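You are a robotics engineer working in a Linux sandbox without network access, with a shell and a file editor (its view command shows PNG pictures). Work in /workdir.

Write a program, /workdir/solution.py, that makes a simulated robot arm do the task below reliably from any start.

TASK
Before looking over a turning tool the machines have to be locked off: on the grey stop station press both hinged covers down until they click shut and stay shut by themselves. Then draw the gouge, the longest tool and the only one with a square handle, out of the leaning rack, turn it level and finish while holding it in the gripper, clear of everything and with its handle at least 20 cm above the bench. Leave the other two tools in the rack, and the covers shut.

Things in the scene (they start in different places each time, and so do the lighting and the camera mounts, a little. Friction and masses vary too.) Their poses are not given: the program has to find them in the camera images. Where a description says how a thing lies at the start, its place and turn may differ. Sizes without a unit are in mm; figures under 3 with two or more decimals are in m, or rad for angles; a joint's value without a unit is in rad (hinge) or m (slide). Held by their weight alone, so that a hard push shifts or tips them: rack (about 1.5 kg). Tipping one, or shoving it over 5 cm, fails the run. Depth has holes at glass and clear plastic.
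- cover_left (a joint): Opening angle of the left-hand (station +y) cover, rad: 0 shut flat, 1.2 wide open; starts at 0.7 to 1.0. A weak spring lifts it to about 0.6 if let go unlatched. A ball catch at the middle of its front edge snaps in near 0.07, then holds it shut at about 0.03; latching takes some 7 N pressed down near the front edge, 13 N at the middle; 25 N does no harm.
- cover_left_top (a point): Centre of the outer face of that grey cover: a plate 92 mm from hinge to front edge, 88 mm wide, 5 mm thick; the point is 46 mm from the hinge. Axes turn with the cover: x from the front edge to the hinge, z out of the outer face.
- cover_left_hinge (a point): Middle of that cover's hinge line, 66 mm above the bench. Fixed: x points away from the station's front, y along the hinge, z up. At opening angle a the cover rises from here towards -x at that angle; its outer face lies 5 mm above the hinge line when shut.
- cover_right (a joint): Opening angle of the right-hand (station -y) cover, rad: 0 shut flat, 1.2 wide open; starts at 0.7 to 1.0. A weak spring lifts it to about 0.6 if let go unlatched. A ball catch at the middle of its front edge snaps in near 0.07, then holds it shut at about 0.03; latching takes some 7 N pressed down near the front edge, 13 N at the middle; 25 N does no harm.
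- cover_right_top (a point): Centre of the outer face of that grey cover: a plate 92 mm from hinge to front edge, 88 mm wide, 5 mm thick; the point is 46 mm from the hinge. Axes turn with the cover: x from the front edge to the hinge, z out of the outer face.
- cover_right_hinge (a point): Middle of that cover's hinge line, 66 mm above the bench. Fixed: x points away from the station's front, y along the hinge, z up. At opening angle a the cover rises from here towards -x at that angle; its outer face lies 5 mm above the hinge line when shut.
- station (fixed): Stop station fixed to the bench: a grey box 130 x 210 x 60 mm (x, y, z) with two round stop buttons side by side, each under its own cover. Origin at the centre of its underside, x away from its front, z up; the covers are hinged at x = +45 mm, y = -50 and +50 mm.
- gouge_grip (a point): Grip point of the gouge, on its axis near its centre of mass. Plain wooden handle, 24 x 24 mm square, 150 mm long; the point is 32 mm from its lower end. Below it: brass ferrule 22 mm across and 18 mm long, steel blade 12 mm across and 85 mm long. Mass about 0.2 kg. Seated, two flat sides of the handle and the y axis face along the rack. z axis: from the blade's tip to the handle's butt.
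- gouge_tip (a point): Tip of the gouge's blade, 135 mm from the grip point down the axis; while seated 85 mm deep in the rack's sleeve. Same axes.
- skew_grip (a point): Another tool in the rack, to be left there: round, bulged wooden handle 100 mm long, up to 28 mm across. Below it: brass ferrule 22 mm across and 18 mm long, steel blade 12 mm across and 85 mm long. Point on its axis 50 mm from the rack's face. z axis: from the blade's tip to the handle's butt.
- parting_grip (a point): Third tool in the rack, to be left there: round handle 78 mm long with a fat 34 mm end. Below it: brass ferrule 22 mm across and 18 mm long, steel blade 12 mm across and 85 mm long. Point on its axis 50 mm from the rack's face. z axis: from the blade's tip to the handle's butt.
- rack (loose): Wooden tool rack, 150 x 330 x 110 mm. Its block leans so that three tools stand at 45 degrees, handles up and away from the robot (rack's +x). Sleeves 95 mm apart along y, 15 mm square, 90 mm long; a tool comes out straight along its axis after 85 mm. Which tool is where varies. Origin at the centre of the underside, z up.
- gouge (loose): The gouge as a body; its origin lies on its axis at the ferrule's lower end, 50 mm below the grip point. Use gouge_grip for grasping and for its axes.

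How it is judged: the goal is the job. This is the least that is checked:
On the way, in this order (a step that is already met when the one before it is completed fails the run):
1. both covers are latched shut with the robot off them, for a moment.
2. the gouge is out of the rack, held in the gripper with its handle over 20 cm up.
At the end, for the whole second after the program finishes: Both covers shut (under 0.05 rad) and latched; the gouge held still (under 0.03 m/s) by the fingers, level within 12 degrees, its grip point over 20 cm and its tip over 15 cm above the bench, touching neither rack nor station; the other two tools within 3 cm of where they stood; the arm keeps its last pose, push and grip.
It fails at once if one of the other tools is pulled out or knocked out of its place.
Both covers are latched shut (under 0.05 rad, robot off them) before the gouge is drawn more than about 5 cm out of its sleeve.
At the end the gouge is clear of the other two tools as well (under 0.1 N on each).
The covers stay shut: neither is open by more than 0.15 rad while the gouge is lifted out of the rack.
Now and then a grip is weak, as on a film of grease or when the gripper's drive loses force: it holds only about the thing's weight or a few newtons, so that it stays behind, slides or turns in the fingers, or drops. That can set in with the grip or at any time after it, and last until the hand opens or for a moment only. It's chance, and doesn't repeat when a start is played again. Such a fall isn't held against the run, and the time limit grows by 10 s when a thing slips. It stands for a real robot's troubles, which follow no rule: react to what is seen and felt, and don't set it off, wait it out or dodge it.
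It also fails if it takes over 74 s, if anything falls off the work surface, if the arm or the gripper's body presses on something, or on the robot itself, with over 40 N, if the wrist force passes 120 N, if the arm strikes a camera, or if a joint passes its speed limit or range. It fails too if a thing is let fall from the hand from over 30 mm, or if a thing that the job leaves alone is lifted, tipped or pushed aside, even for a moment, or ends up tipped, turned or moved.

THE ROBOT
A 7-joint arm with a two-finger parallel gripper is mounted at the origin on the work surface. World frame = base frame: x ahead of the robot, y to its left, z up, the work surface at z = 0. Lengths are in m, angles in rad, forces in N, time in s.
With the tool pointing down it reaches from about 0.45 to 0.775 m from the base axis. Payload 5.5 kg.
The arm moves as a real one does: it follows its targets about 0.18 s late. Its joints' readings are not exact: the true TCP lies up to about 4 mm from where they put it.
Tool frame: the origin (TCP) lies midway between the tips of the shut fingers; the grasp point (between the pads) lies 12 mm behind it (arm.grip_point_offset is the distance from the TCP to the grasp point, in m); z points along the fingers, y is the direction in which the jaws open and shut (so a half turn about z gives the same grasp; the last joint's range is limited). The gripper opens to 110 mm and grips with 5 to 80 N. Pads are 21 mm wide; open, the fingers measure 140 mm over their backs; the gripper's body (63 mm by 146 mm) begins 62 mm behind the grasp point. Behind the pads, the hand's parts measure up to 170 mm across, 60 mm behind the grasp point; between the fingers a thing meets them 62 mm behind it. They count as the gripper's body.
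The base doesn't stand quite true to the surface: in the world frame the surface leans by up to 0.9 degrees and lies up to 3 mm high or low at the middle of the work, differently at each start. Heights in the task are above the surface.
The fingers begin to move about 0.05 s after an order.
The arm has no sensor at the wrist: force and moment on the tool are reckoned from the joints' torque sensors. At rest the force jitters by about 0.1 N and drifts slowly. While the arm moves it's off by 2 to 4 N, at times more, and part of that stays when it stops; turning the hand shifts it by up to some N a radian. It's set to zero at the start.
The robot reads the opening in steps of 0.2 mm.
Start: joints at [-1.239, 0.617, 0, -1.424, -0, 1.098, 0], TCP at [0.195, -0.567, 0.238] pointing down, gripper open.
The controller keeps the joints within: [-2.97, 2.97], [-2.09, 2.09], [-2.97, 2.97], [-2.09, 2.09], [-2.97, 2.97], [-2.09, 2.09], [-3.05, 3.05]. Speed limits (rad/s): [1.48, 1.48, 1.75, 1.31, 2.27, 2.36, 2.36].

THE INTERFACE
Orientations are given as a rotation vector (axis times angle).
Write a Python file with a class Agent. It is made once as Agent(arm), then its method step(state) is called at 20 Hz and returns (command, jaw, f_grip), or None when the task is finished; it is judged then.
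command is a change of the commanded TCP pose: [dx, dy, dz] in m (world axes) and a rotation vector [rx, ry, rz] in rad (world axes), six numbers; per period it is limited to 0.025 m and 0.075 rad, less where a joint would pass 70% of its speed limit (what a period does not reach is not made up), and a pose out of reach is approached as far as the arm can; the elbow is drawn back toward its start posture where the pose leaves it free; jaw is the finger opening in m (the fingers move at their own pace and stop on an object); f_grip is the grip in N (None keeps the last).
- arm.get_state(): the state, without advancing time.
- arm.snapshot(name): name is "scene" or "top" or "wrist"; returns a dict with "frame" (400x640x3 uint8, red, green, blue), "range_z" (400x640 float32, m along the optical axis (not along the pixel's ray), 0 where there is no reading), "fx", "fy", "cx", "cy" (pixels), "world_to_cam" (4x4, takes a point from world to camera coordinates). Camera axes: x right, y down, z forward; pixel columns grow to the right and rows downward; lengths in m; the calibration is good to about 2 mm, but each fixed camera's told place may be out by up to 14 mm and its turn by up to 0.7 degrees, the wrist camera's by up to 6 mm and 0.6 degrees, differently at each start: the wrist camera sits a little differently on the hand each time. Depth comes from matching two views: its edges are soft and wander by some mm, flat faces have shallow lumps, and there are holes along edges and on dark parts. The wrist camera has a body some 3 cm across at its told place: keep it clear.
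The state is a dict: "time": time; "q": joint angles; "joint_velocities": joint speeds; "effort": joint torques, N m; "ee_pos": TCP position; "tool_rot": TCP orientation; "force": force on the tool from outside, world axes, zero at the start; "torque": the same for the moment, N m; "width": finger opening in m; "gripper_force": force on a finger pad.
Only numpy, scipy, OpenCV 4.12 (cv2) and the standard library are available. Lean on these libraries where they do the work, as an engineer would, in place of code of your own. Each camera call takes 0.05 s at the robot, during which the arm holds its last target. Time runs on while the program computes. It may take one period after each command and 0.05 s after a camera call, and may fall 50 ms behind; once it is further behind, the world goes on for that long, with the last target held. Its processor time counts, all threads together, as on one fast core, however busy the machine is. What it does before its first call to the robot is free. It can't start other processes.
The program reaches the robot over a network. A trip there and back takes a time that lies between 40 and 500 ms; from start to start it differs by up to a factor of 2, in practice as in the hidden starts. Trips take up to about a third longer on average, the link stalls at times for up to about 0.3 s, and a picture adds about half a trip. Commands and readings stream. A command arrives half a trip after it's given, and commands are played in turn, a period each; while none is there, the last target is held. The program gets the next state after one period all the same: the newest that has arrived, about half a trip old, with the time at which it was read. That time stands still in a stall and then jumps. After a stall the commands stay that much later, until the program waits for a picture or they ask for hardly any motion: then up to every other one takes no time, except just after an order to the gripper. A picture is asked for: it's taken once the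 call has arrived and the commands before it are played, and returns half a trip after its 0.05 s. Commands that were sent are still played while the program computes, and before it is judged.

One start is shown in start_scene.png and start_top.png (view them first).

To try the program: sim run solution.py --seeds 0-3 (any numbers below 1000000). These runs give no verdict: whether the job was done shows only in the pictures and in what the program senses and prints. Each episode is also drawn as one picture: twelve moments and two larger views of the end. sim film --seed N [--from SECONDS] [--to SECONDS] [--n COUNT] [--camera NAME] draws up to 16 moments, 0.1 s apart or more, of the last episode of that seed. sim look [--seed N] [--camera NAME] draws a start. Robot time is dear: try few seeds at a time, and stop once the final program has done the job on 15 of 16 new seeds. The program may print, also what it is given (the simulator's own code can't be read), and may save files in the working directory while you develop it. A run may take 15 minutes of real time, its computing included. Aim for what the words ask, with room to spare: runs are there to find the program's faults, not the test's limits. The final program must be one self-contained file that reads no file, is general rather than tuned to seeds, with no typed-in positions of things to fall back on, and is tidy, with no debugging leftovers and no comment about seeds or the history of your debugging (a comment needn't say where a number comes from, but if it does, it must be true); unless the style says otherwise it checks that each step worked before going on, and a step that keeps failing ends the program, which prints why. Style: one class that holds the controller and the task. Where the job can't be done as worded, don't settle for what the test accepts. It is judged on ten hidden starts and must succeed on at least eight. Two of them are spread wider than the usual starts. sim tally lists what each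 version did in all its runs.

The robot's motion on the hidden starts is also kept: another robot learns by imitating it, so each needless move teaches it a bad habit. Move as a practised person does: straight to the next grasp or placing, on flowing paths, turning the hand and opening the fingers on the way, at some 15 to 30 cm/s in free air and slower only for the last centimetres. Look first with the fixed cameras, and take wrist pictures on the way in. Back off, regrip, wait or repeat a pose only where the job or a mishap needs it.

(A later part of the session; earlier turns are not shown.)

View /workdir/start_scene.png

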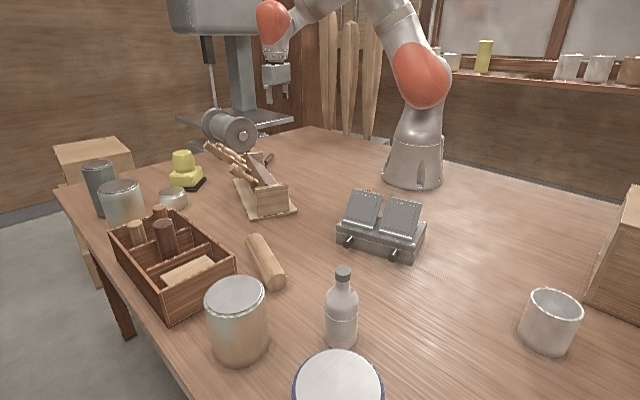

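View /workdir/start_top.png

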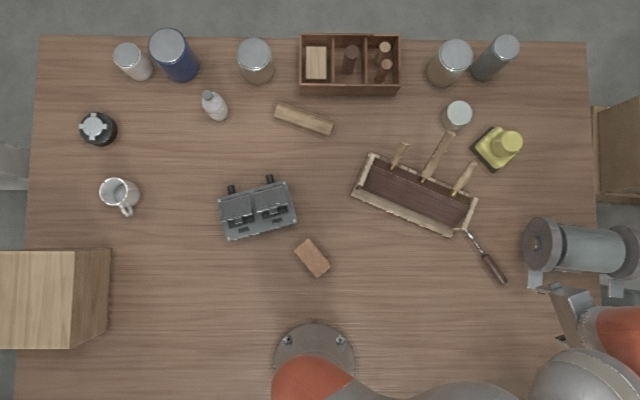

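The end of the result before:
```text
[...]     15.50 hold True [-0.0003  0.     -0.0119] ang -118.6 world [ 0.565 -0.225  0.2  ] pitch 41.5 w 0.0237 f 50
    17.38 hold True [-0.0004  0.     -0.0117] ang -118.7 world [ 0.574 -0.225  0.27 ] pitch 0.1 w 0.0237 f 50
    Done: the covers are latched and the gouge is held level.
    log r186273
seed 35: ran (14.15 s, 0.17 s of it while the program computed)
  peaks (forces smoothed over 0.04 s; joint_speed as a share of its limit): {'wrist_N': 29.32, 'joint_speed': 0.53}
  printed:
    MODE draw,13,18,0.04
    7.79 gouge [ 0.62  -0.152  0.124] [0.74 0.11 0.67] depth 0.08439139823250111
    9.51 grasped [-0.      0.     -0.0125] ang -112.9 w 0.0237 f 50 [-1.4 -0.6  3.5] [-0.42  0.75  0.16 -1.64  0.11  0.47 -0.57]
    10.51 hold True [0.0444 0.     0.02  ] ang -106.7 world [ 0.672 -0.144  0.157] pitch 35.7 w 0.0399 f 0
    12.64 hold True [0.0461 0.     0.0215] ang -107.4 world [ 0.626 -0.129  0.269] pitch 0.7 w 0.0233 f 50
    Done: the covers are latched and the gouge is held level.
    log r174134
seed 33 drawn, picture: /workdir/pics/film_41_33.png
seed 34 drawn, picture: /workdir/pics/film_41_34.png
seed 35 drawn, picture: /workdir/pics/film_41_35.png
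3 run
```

```bash
cd /workdir; sed -n 1,50p solution.py; sed -n 205,330p solution.py; grep -n "seed\|print(" solution.py; wc -l solution.py; python3 - <<'E'
import re
s=open('/workdir/solution.py').read()
for n in set(re.findall(r'\b[A-Z][A-Z_]{2,}\b',s))|set(re.findall(r'def (\w+)',s)):
    if len(re.findall(r'\b'+n+r'\b',s))<2: print('once',n)
E
```

```bash
cd /workdir; sim run solution.py --seeds 500-507
```

```text
"""Latch the stop station's two covers, then draw the gouge from its rack and hold it level.

The top camera finds the station and the rack; the wrist camera refines each on the way in.
Both covers are pressed at once, one under each finger. Poses are 4x4 matrices. The task is a
generator that yields one TCP target per control period.
"""
from itertools import product

import cv2
import numpy as np
from scipy.interpolate import BPoly
from scipy.ndimage import maximum_filter
from scipy.optimize import least_squares
from scipy.spatial.transform import Rotation, Slerp

cv2.setNumThreads(1)

UP = np.array([0.0, 0.0, 1.0])
TRIES = 4

# Arm and motion
PERIOD = 0.05
SHOULDER_Z, UPPER_ARM, FOREARM, WRIST_TO_TCP = 0.36, 0.42, 0.40, 0.284
JOINT_SPEEDS = 0.55 * np.array([1.48, 1.48, 1.75, 1.31, 2.27, 2.36, 2.36])
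JOINTS_LOW = np.array([-2.0, -1.0, -1.0, -2.0, -1.5, 0.42, -2.0])    # clear of the stops and of a
JOINTS_HIGH = np.array([2.0, 1.9, 1.0, -0.55, 1.5, 1.92, 2.0])       # straight elbow or wrist
FREE_SPEED, TURN_SPEED, ACCELERATION = 0.28, 0.9, 0.7

# Hand, in the tool frame
FINGER_HALF_WIDTH, FINGER_THICKNESS, BODY_EDGE_Z = 0.0105, 0.015, -0.0788
GRIP_FORCE, GRASP_JAW, NARROW_JAW = 50.0, 0.06, 0.04

# Station: the origin is the centre of its underside
STATION_HALF = (0.065, 0.105)
HINGE_X, HINGE_Z, COVER_YS, COVER_THICKNESS = 0.045, 0.066, (0.05, -0.05), 0.005
PRESS_RADIUS, PRESS_JAW, PRESS_ANGLE = 0.071, 0.085, 0.033

# Rack: the origin is on the bench, under the middle of the block's ridge
RIDGE_Z, SLOT_YS = 0.11, (-0.095, 0.0, 0.095)
SLEEVE_AXIS = np.array([1.0, 0.0, 1.0]) / np.sqrt(2)
MOUTH_X, MOUTH_Z = 0.02, 0.09

# Gouge: the origin is its grip point and z runs to the butt
HANDLE_WIDTH, HANDLE_START, BUTT, FERRULE_START, TIP = 0.024, -0.032, 0.118, -0.05, -0.135
HANDLE_MIDDLE = (HANDLE_START + BUTT) / 2
TIP_CLEARANCE, HOLD_HEIGHT = 0.03, 0.27
RACK_VIEW, BENCH_VIEW = 0.10, 0.23    # how far short of the grasp the wrist picture is taken

# Height map of the bench
CELL, MAP_ORIGIN, MAP_SHAPE = 0.005, np.array([0.15, -0.75]), (170, 300)
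        above = self.pose(HOLD_HEIGHT * UP) @ place
        near = self.pose(0.03 * UP) @ place
        yield from self.follow(self.curve(above, [self.target[:3, 3] + 0.05 * UP]), until=self.hand_empty)
        idle = self.state["force"][2]
        yield from self.follow(self.curve(near, speed=0.15), self.curve(place, speed=0.04, start=near),
                               until=lambda: self.hand_empty() or self.state["force"][2] - idle > 15)
        yield from self.arrive(0.003)
        yield from self.release(GRASP_JAW)

    def find_gouge(self, last_seen):
        """Find a gouge that has left the hand, and end with the hand over it."""
        yield from self.release(GRASP_JAW)
        seated, gouge = self.seated_gouge(), None
        if np.hypot(*self.local(seated, last_seen[:3, 3])[:2]) < 0.02:
            yield from self.travel(self.gouge_view(seated, RACK_VIEW), rise=0.04)
            gouge = self.sight_in_rack()
        elif last_seen[2, 3] < 0.05:
            handle = last_seen @ self.pose((0, 0, HANDLE_MIDDLE))
            yield from self.travel(self.gouge_view(handle, BENCH_VIEW), rise=0.15)
            gouge = self.sight_on_bench(handle)
        if gouge is not None:
            return gouge
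        print("Looking for the gouge on the bench.")
        bearing = np.arctan2(last_seen[1, 3], last_seen[0, 3])
        for aside in (0.7, -0.7):
            park = self.pose(rotvec=np.clip(bearing + aside, -1.0, 1.2) * UP) @ self.pose((0.52, 0, 0.32), (0, np.pi, 0))
            yield from self.travel(park, rise=max(0.36 - self.target[2, 3], 0.03))
            yield from self.arrive(0.003)
            handle = self.spot_handle(last_seen[:2, 3])
            if handle is None:
                continue
            yield from self.travel(self.gouge_view(handle, BENCH_VIEW), rise=0.03)
            gouge = self.sight_on_bench(handle)
            if gouge is not None:
                return gouge
        raise RuntimeError("the dropped gouge cannot be found")

    # ------------------------------------------------------------------ planning

    def press_pose(self, angle, tilt):
        """TCP pose with the fingertips on the covers at this opening angle."""
        lift = COVER_THICKNESS + FINGER_HALF_WIDTH * abs(np.sin(angle - tilt))
        hinge = self.station @ self.pose((HINGE_X, 0, HINGE_Z), (0, angle, 0))
        return hinge @ self.pose((-PRESS_RADIUS, 0, lift), (0, np.pi + tilt - angle, 0))

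    def station_view(self, tilt):
        return self.station @ self.pose((HINGE_X, 0, 0.21), (0, np.pi + tilt, 0))

    def press_tilt(self):
        """The least lean of the hand that brings the whole press within reach."""
        for tilt in sorted(np.linspace(-0.4, 0.4, 17), key=abs):
            if self.reachable([self.station_view(tilt), self.press_pose(0.0, tilt)]).all():
                return tilt
        raise RuntimeError("the station is out of reach")

    def seated_gouge(self):
        mouth = np.array([MOUTH_X, self.slot_y, MOUTH_Z])
        return self.rack @ self.pose(mouth - FERRULE_START * SLEEVE_AXIS, (0, np.pi / 4 + 0.04, 0))

    def depth_in_sleeve(self, gouge):
        """How deep the tip is in the sleeve; None if it is well clear or off the sleeve's line."""
        mouth = self.rack @ self.pose((MOUTH_X, self.slot_y, MOUTH_Z), (0, np.pi / 4, 0))
        x, y, z = self.local(mouth, gouge[:3, 3] + TIP * gouge[:3, 2])
        return -z if np.hypot(x, y) < 0.015 and -0.1 < z < 0.012 and gouge[:3, 2] @ mouth[:3, 2] > 0.92 else None

    def plan_grasp(self, gouge, obstacles=None):
        """Best reachable, unobstructed grasp and finger opening: square-on and at the grip point if possible."""
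        across = min(gouge[:3, 0], gouge[:3, 1], key=lambda side: abs(side[2]))
        down = np.cross(across, gouge[:3, 2])
        down *= -np.sign(down[2])
        square_on = gouge.copy()
        square_on[:3, :3] = np.c_[-gouge[:3, 2], np.cross(gouge[:3, 2], down), down]
        seated = self.depth_in_sleeve(gouge) is not None
        rolls = (0,) if seated else (0, 0.12, -0.12, 0.25, -0.25)
        # Roll about the handle, lean along it, half turn of the hand, distance from the grip point.
        options = np.array(list(product(rolls, np.linspace(-0.8, 0.8, 17), (0, np.pi), (0, 0.015, -0.015, 0.03, 0.05, 0.075))))
        options = options[np.argsort(np.abs(options) @ (4, 1, 0.1, 25))]
        poses = np.tile(square_on, (len(options), 1, 1))
        poses[:, :3, :3] = square_on[:3, :3] @ Rotation.from_euler("XYZ", options[:, :3]).as_matrix()
        poses[:, :3, 3] += options[:, 3:] * gouge[:3, 2] + self.arm.grip_point_offset * poses[:, :3, 2]
        lowest = self.local(self.bench, poses[:, :3, 3])[:, 2] - np.abs(poses[:, 2, :2]) @ (FINGER_HALF_WIDTH, 0.045)
        poses[:, 2, 3] += np.maximum(0.004 - lowest, 0)
        lifted = poses.copy()
        lifted[:, :3, 3] += 0.12 * (gouge[:3, 2] if seated else UP)
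        poses = poses[self.reachable(poses) & self.reachable(lifted) & (poses[:, 2, 2] < -0.7)]
        for pose, jaw in product(poses, (GRASP_JAW, NARROW_JAW)):
            if obstacles is None or self.hand_fits(pose, jaw, obstacles):
                return pose, jaw
        raise RuntimeError("the gouge lies where the hand cannot get at it")

    def hand_fits(self, pose, jaw, obstacles):
        """Whether fingers, body and camera can come in along the tool axis without touching."""
        x, y, z = self.local(pose, obstacles).T
        outward = np.abs(y) - jaw / 2
        fingers = (np.abs(x) < FINGER_HALF_WIDTH + 0.004) & (outward > -0.003) & (outward < FINGER_THICKNESS + 0.004) & (z < 0.001)
        body = (np.abs(x) < 0.037) & (np.abs(y) < 0.077) & (z < -0.067)
        camera = (x < 0) & (x > -0.1) & (np.abs(y) < 0.035) & (z < -0.11)
        return np.sum(fingers | body | camera) < 4

    def gouge_view(self, gouge, distance):
        """Pose on the way in to the grasp from which the wrist camera sees the whole handle."""
        grasp = self.plan_grasp(gouge)[0]
        views = [grasp @ self.pose((-0.02, 0, -distance))]
        for shift in np.arange(0, 0.2, 0.02):
            outward = grasp[:3, 3] * (1, 1, 0) / np.hypot(*grasp[:2, 3])
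            views += [self.pose(side * shift * outward) @ views[0] for side in (1, -1)]
        return views[np.argmax(self.reachable(views))]

    def plan_lift(self, gouge):
        """Path that lifts a lying gouge, first out from under anything that overhangs it."""
        spine = gouge[:3, 3] + np.linspace(TIP, BUTT, 26)[:, None] * gouge[:3, 2]

        def overhangs(shift):
            d = self.nearby[:, None] - (spine + shift)
            return np.sum(np.any((np.hypot(d[..., 0], d[..., 1]) < 0.016) & (d[..., 2] > 0.02), axis=1))

        shift = min((s * self.rack[:3, 0] for s in np.arange(0, 0.13, 0.03)), key=lambda s: max(overhangs(s), 3))
        start = self.target[:3, 3]
        rise = max(HOLD_HEIGHT - 0.07 - start[2], 0.05)
        return self.curve(self.pose(shift + rise * UP) @ self.target,
                          [start + 0.03 * UP, start + shift + 0.02 * UP, start + shift + 0.04 * UP], 0.2)

    def levelled(self):
        """The present target, turned about the TCP so that the held gouge is level."""
        axis = (self.target @ self.held)[:3, 2]
        pivot = np.cross(UP, axis)
69:            print(f"Stopped: {failure}.")
90:                print("Done: the covers are latched and the gouge is held level.")
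106:            print("A cover did not latch; pressing again.")
146:            print("The grip feels weak; regripping.")
165:            print("The grip went weak; leaving the gouge in its sleeve to regrip.")
176:        print("The gouge slid in the fingers; seating it to regrip.")
197:            print("The gouge moved in the fingers; levelling it again.")
203:        print("The hold is not secure; laying the gouge down to regrip.")
227:        print("Looking for the gouge on the bench.")
673:        print("The gouge is not in the hand.")
829 solution.py
once MORPH_CLOSE
once XYZ
once MORPH_OPEN
once CC_STAT_AREA
once DIST_HUBER
once __init__
once ZYZ
```

```text
seed 500: ran (13.37 s, 0.13 s of it while the program computed)
  peaks (forces smoothed over 0.04 s; joint_speed as a share of its limit): {'wrist_N': 26.59, 'joint_speed': 0.54}
  printed:
    Done: the covers are latched and the gouge is held level.
seed 501: ran (13.98 s, 0.12 s of it while the program computed)
  peaks (forces smoothed over 0.04 s; joint_speed as a share of its limit): {'wrist_N': 23.77, 'joint_speed': 0.53}
  printed:
    Done: the covers are latched and the gouge is held level.
seed 502: ran (14.94 s, 0.16 s of it while the program computed)
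  peaks (forces smoothed over 0.04 s; joint_speed as a share of its limit): {'wrist_N': 29.4, 'joint_speed': 0.53}
  printed:
    Done: the covers are latched and the gouge is held level.
seed 503: ran (14.64 s, 0.17 s of it while the program computed)
  peaks (forces smoothed over 0.04 s; joint_speed as a share of its limit): {'wrist_N': 26.16, 'joint_speed': 0.53}
  printed:
    Done: the covers are latched and the gouge is held level.
seed 504: ran (15.17 s, 0.08 s of it while the program computed)
  peaks (forces smoothed over 0.04 s; joint_speed as a share of its limit): {'wrist_N': 21.68, 'joint_speed': 0.54}
  printed:
    Done: the covers are latched and the gouge is held level.
seed 505: ran (15.66 s, 0.76 s of it while the program computed)
  peaks (forces smoothed over 0.04 s; joint_speed as a share of its limit): {'wrist_N': 26.93, 'joint_speed': 0.54}
  printed:
    Done: the covers are latched and the gouge is held level.
seed 506: ran (15.04 s, 0.13 s of it while the program computed)
  peaks (forces smoothed over 0.04 s; joint_speed as a share of its limit): {'wrist_N': 27.36, 'joint_speed': 0.52}
  printed:
    Done: the covers are latched and the gouge is held level.
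seed 507: ran (14.04 s, 0.29 s of it while the program computed)
  peaks (forces smoothed over 0.04 s; joint_speed as a share of its limit): {'wrist_N': 26.14, 'joint_speed': 0.53}
  printed:
    Done: the covers are latched and the gouge is held level.
seed 500 drawn, picture: /workdir/pics/film_49_500.png
seed 501 drawn, picture: /workdir/pics/film_49_501.png
seed 502 drawn, picture: /workdir/pics/film_49_502.png
seed 503 drawn, picture: /workdir/pics/film_49_503.png
seed 504 drawn, picture: /workdir/pics/film_49_504.png
seed 505 drawn, picture: /workdir/pics/film_49_505.png
seed 506 drawn, picture: /workdir/pics/film_49_506.png
seed 507 drawn, picture: /workdir/pics/film_49_507.png
8 run
```

```bash
cd /workdir; sim run solution.py --seeds 508-515; grep -o "def \w*" solution.py | sort | uniq -d; python3 - <<'E'
import cv2,glob,numpy as np
for name,r in (('a',range(500,508)),('b',range(508,516))):
    t=[]
    for s in r:
        im=cv2.imread(glob.glob(f'/workdir/pics/film_*_{s}.png')[0])
        x=np.hstack([cv2.resize(im[450:675,900:],(400,300)),cv2.resize(im[675:],(800,300))]); x=cv2.resize(x,(1000,250)); cv2.putText(x,str(s),(5,240),0,.7,(0,255,255),2); t.append(x)
    cv2.imwrite(f'/workdir/pics/{name}.png',np.hstack([np.vstack(t[:4]),np.vstack(t[4:])]))
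E
```

View /workdir/pics/a.png

View /workdir/pics/b.png

```text
seed 508: ran (14.13 s, 0.08 s of it while the program computed)
  peaks (forces smoothed over 0.04 s; joint_speed as a share of its limit): {'wrist_N': 26.2, 'joint_speed': 0.53}
  printed:
    Done: the covers are latched and the gouge is held level.
seed 509: ran (13.57 s, 0.13 s of it while the program computed)
  peaks (forces smoothed over 0.04 s; joint_speed as a share of its limit): {'wrist_N': 23.0, 'joint_speed': 0.52}
  printed:
    Done: the covers are latched and the gouge is held level.
seed 510: ran (13.41 s, 0.21 s of it while the program computed)
  peaks (forces smoothed over 0.04 s; joint_speed as a share of its limit): {'wrist_N': 27.2, 'joint_speed': 0.53}
  printed:
    Done: the covers are latched and the gouge is held level.
seed 511: ran (15.4 s, 0.11 s of it while the program computed)
  peaks (forces smoothed over 0.04 s; joint_speed as a share of its limit): {'wrist_N': 23.28, 'joint_speed': 0.53}
  printed:
    Done: the covers are latched and the gouge is held level.
seed 512: ran (14.74 s)
  peaks (forces smoothed over 0.04 s; joint_speed as a share of its limit): {'wrist_N': 29.62, 'joint_speed': 0.54}
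  printed:
    Done: the covers are latched and the gouge is held level.
seed 513: ran (14.48 s, 0.09 s of it while the program computed)
  peaks (forces smoothed over 0.04 s; joint_speed as a share of its limit): {'wrist_N': 28.53, 'joint_speed': 0.53}
  printed:
    Done: the covers are latched and the gouge is held level.
seed 514: ran (14.27 s, 0.09 s of it while the program computed)
  peaks (forces smoothed over 0.04 s; joint_speed as a share of its limit): {'wrist_N': 29.73, 'joint_speed': 0.51}
  printed:
    Done: the covers are latched and the gouge is held level.
seed 515: ran (14.55 s, 0.23 s of it while the program computed)
  peaks (forces smoothed over 0.04 s; joint_speed as a share of its limit): {'wrist_N': 27.66, 'joint_speed': 0.53}
  printed:
    Done: the covers are latched and the gouge is held level.
seed 508 drawn, picture: /workdir/pics/film_57_508.png
seed 509 drawn, picture: /workdir/pics/film_57_509.png
seed 510 drawn, picture: /workdir/pics/film_57_510.png
seed 511 drawn, picture: /workdir/pics/film_57_511.png
seed 512 drawn, picture: /workdir/pics/film_57_512.png
seed 513 drawn, picture: /workdir/pics/film_57_513.png
seed 514 drawn, picture: /workdir/pics/film_57_514.png
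seed 515 drawn, picture: /workdir/pics/film_57_515.png
8 run
def misfit
```

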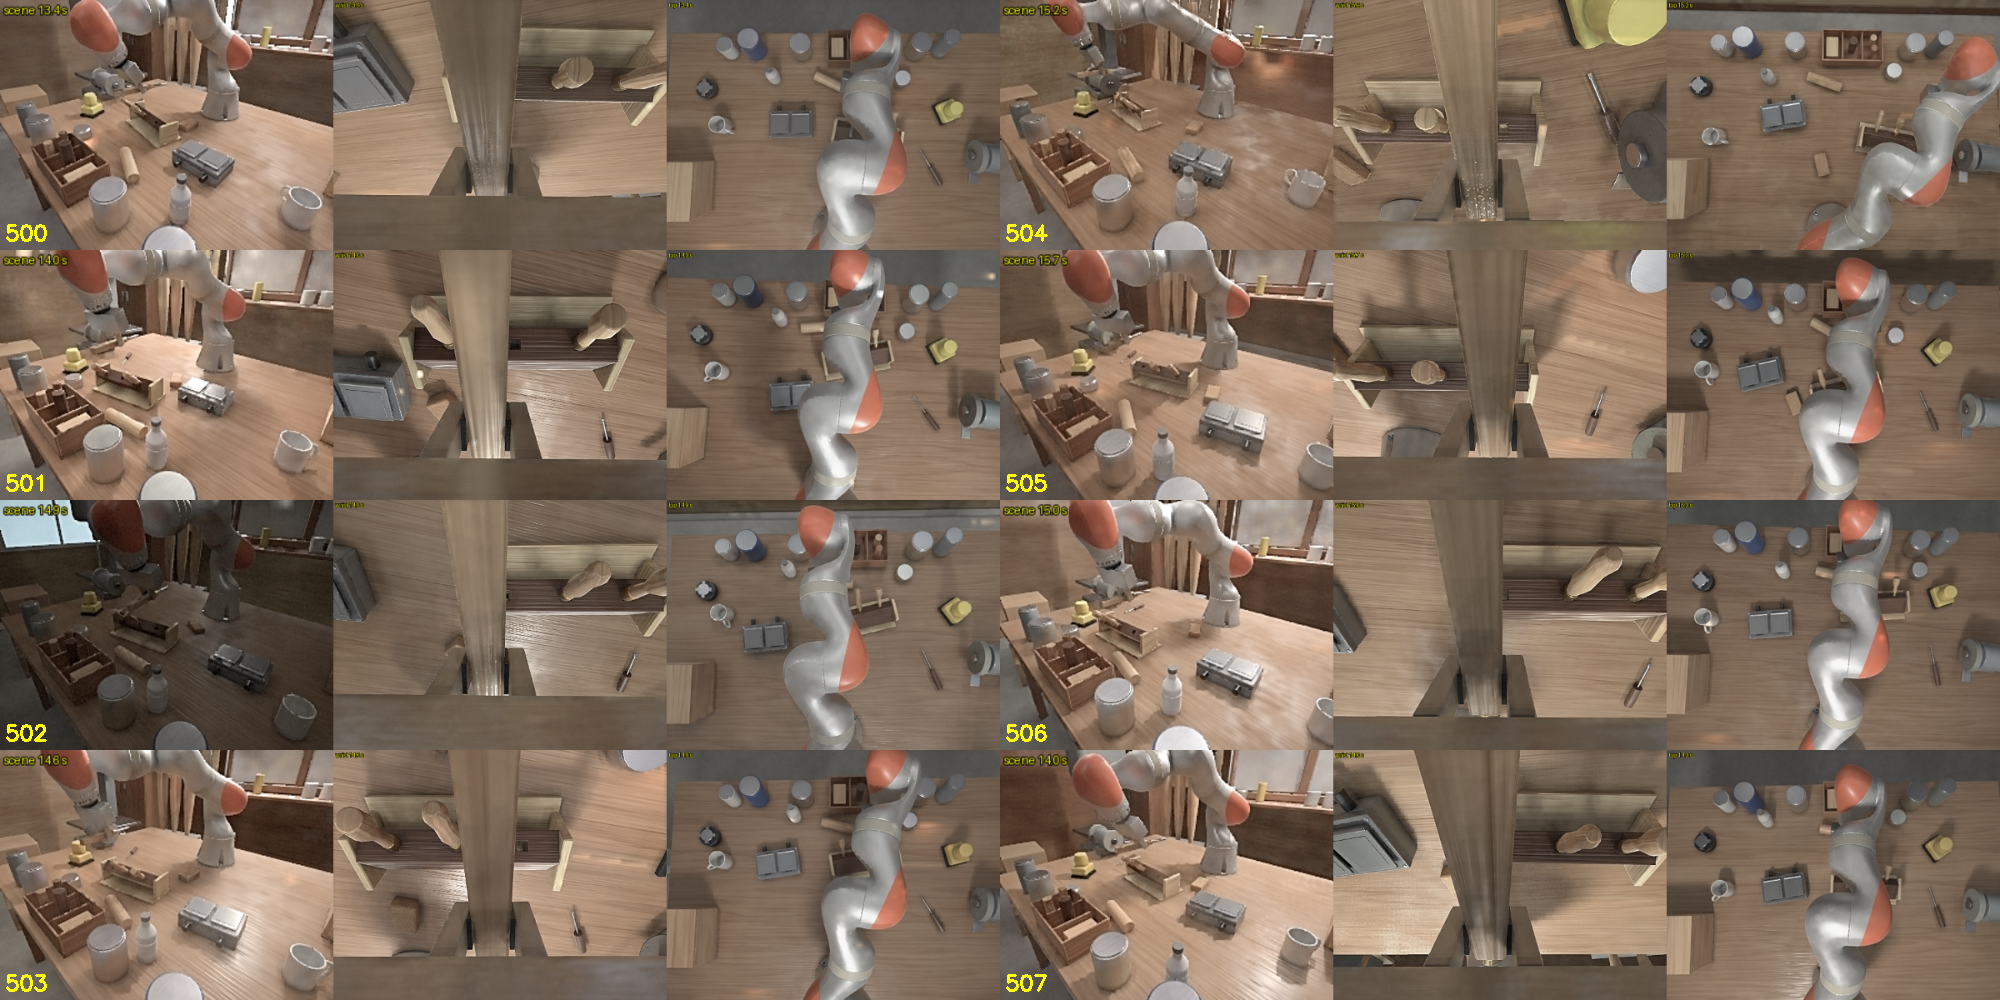

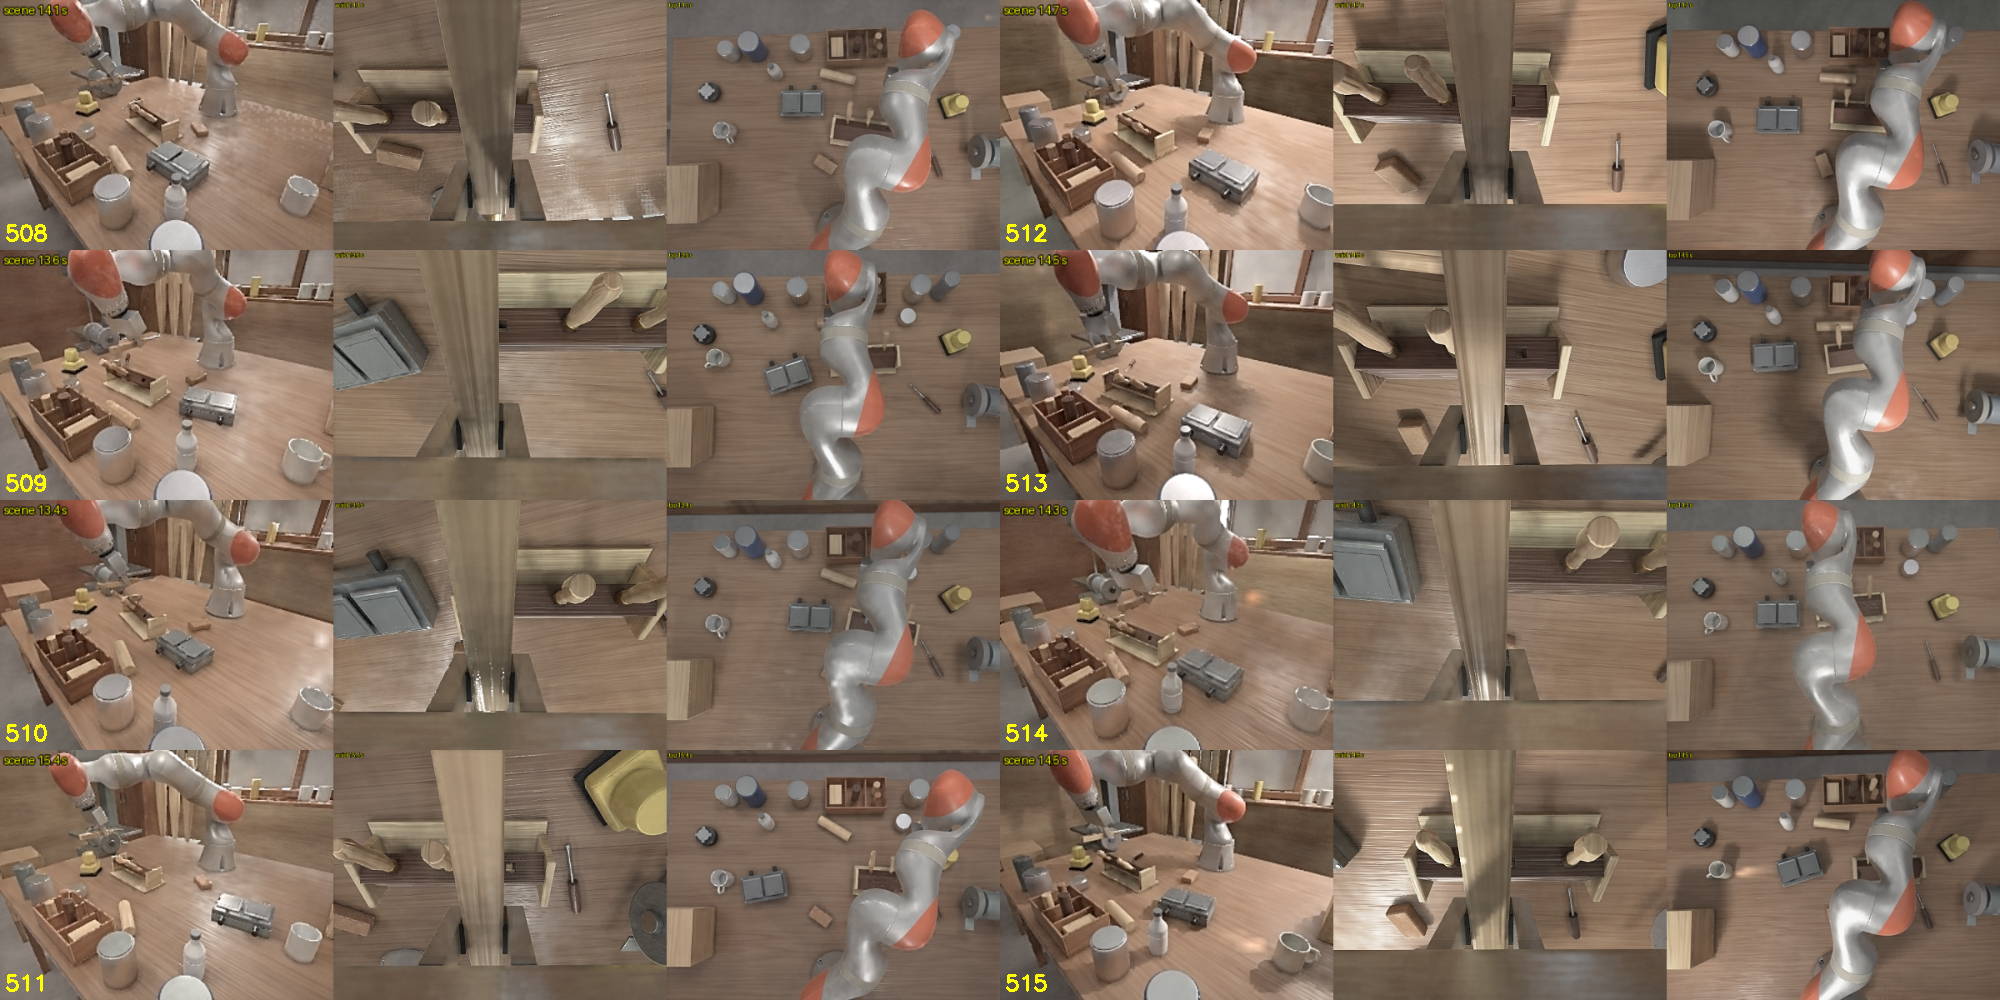

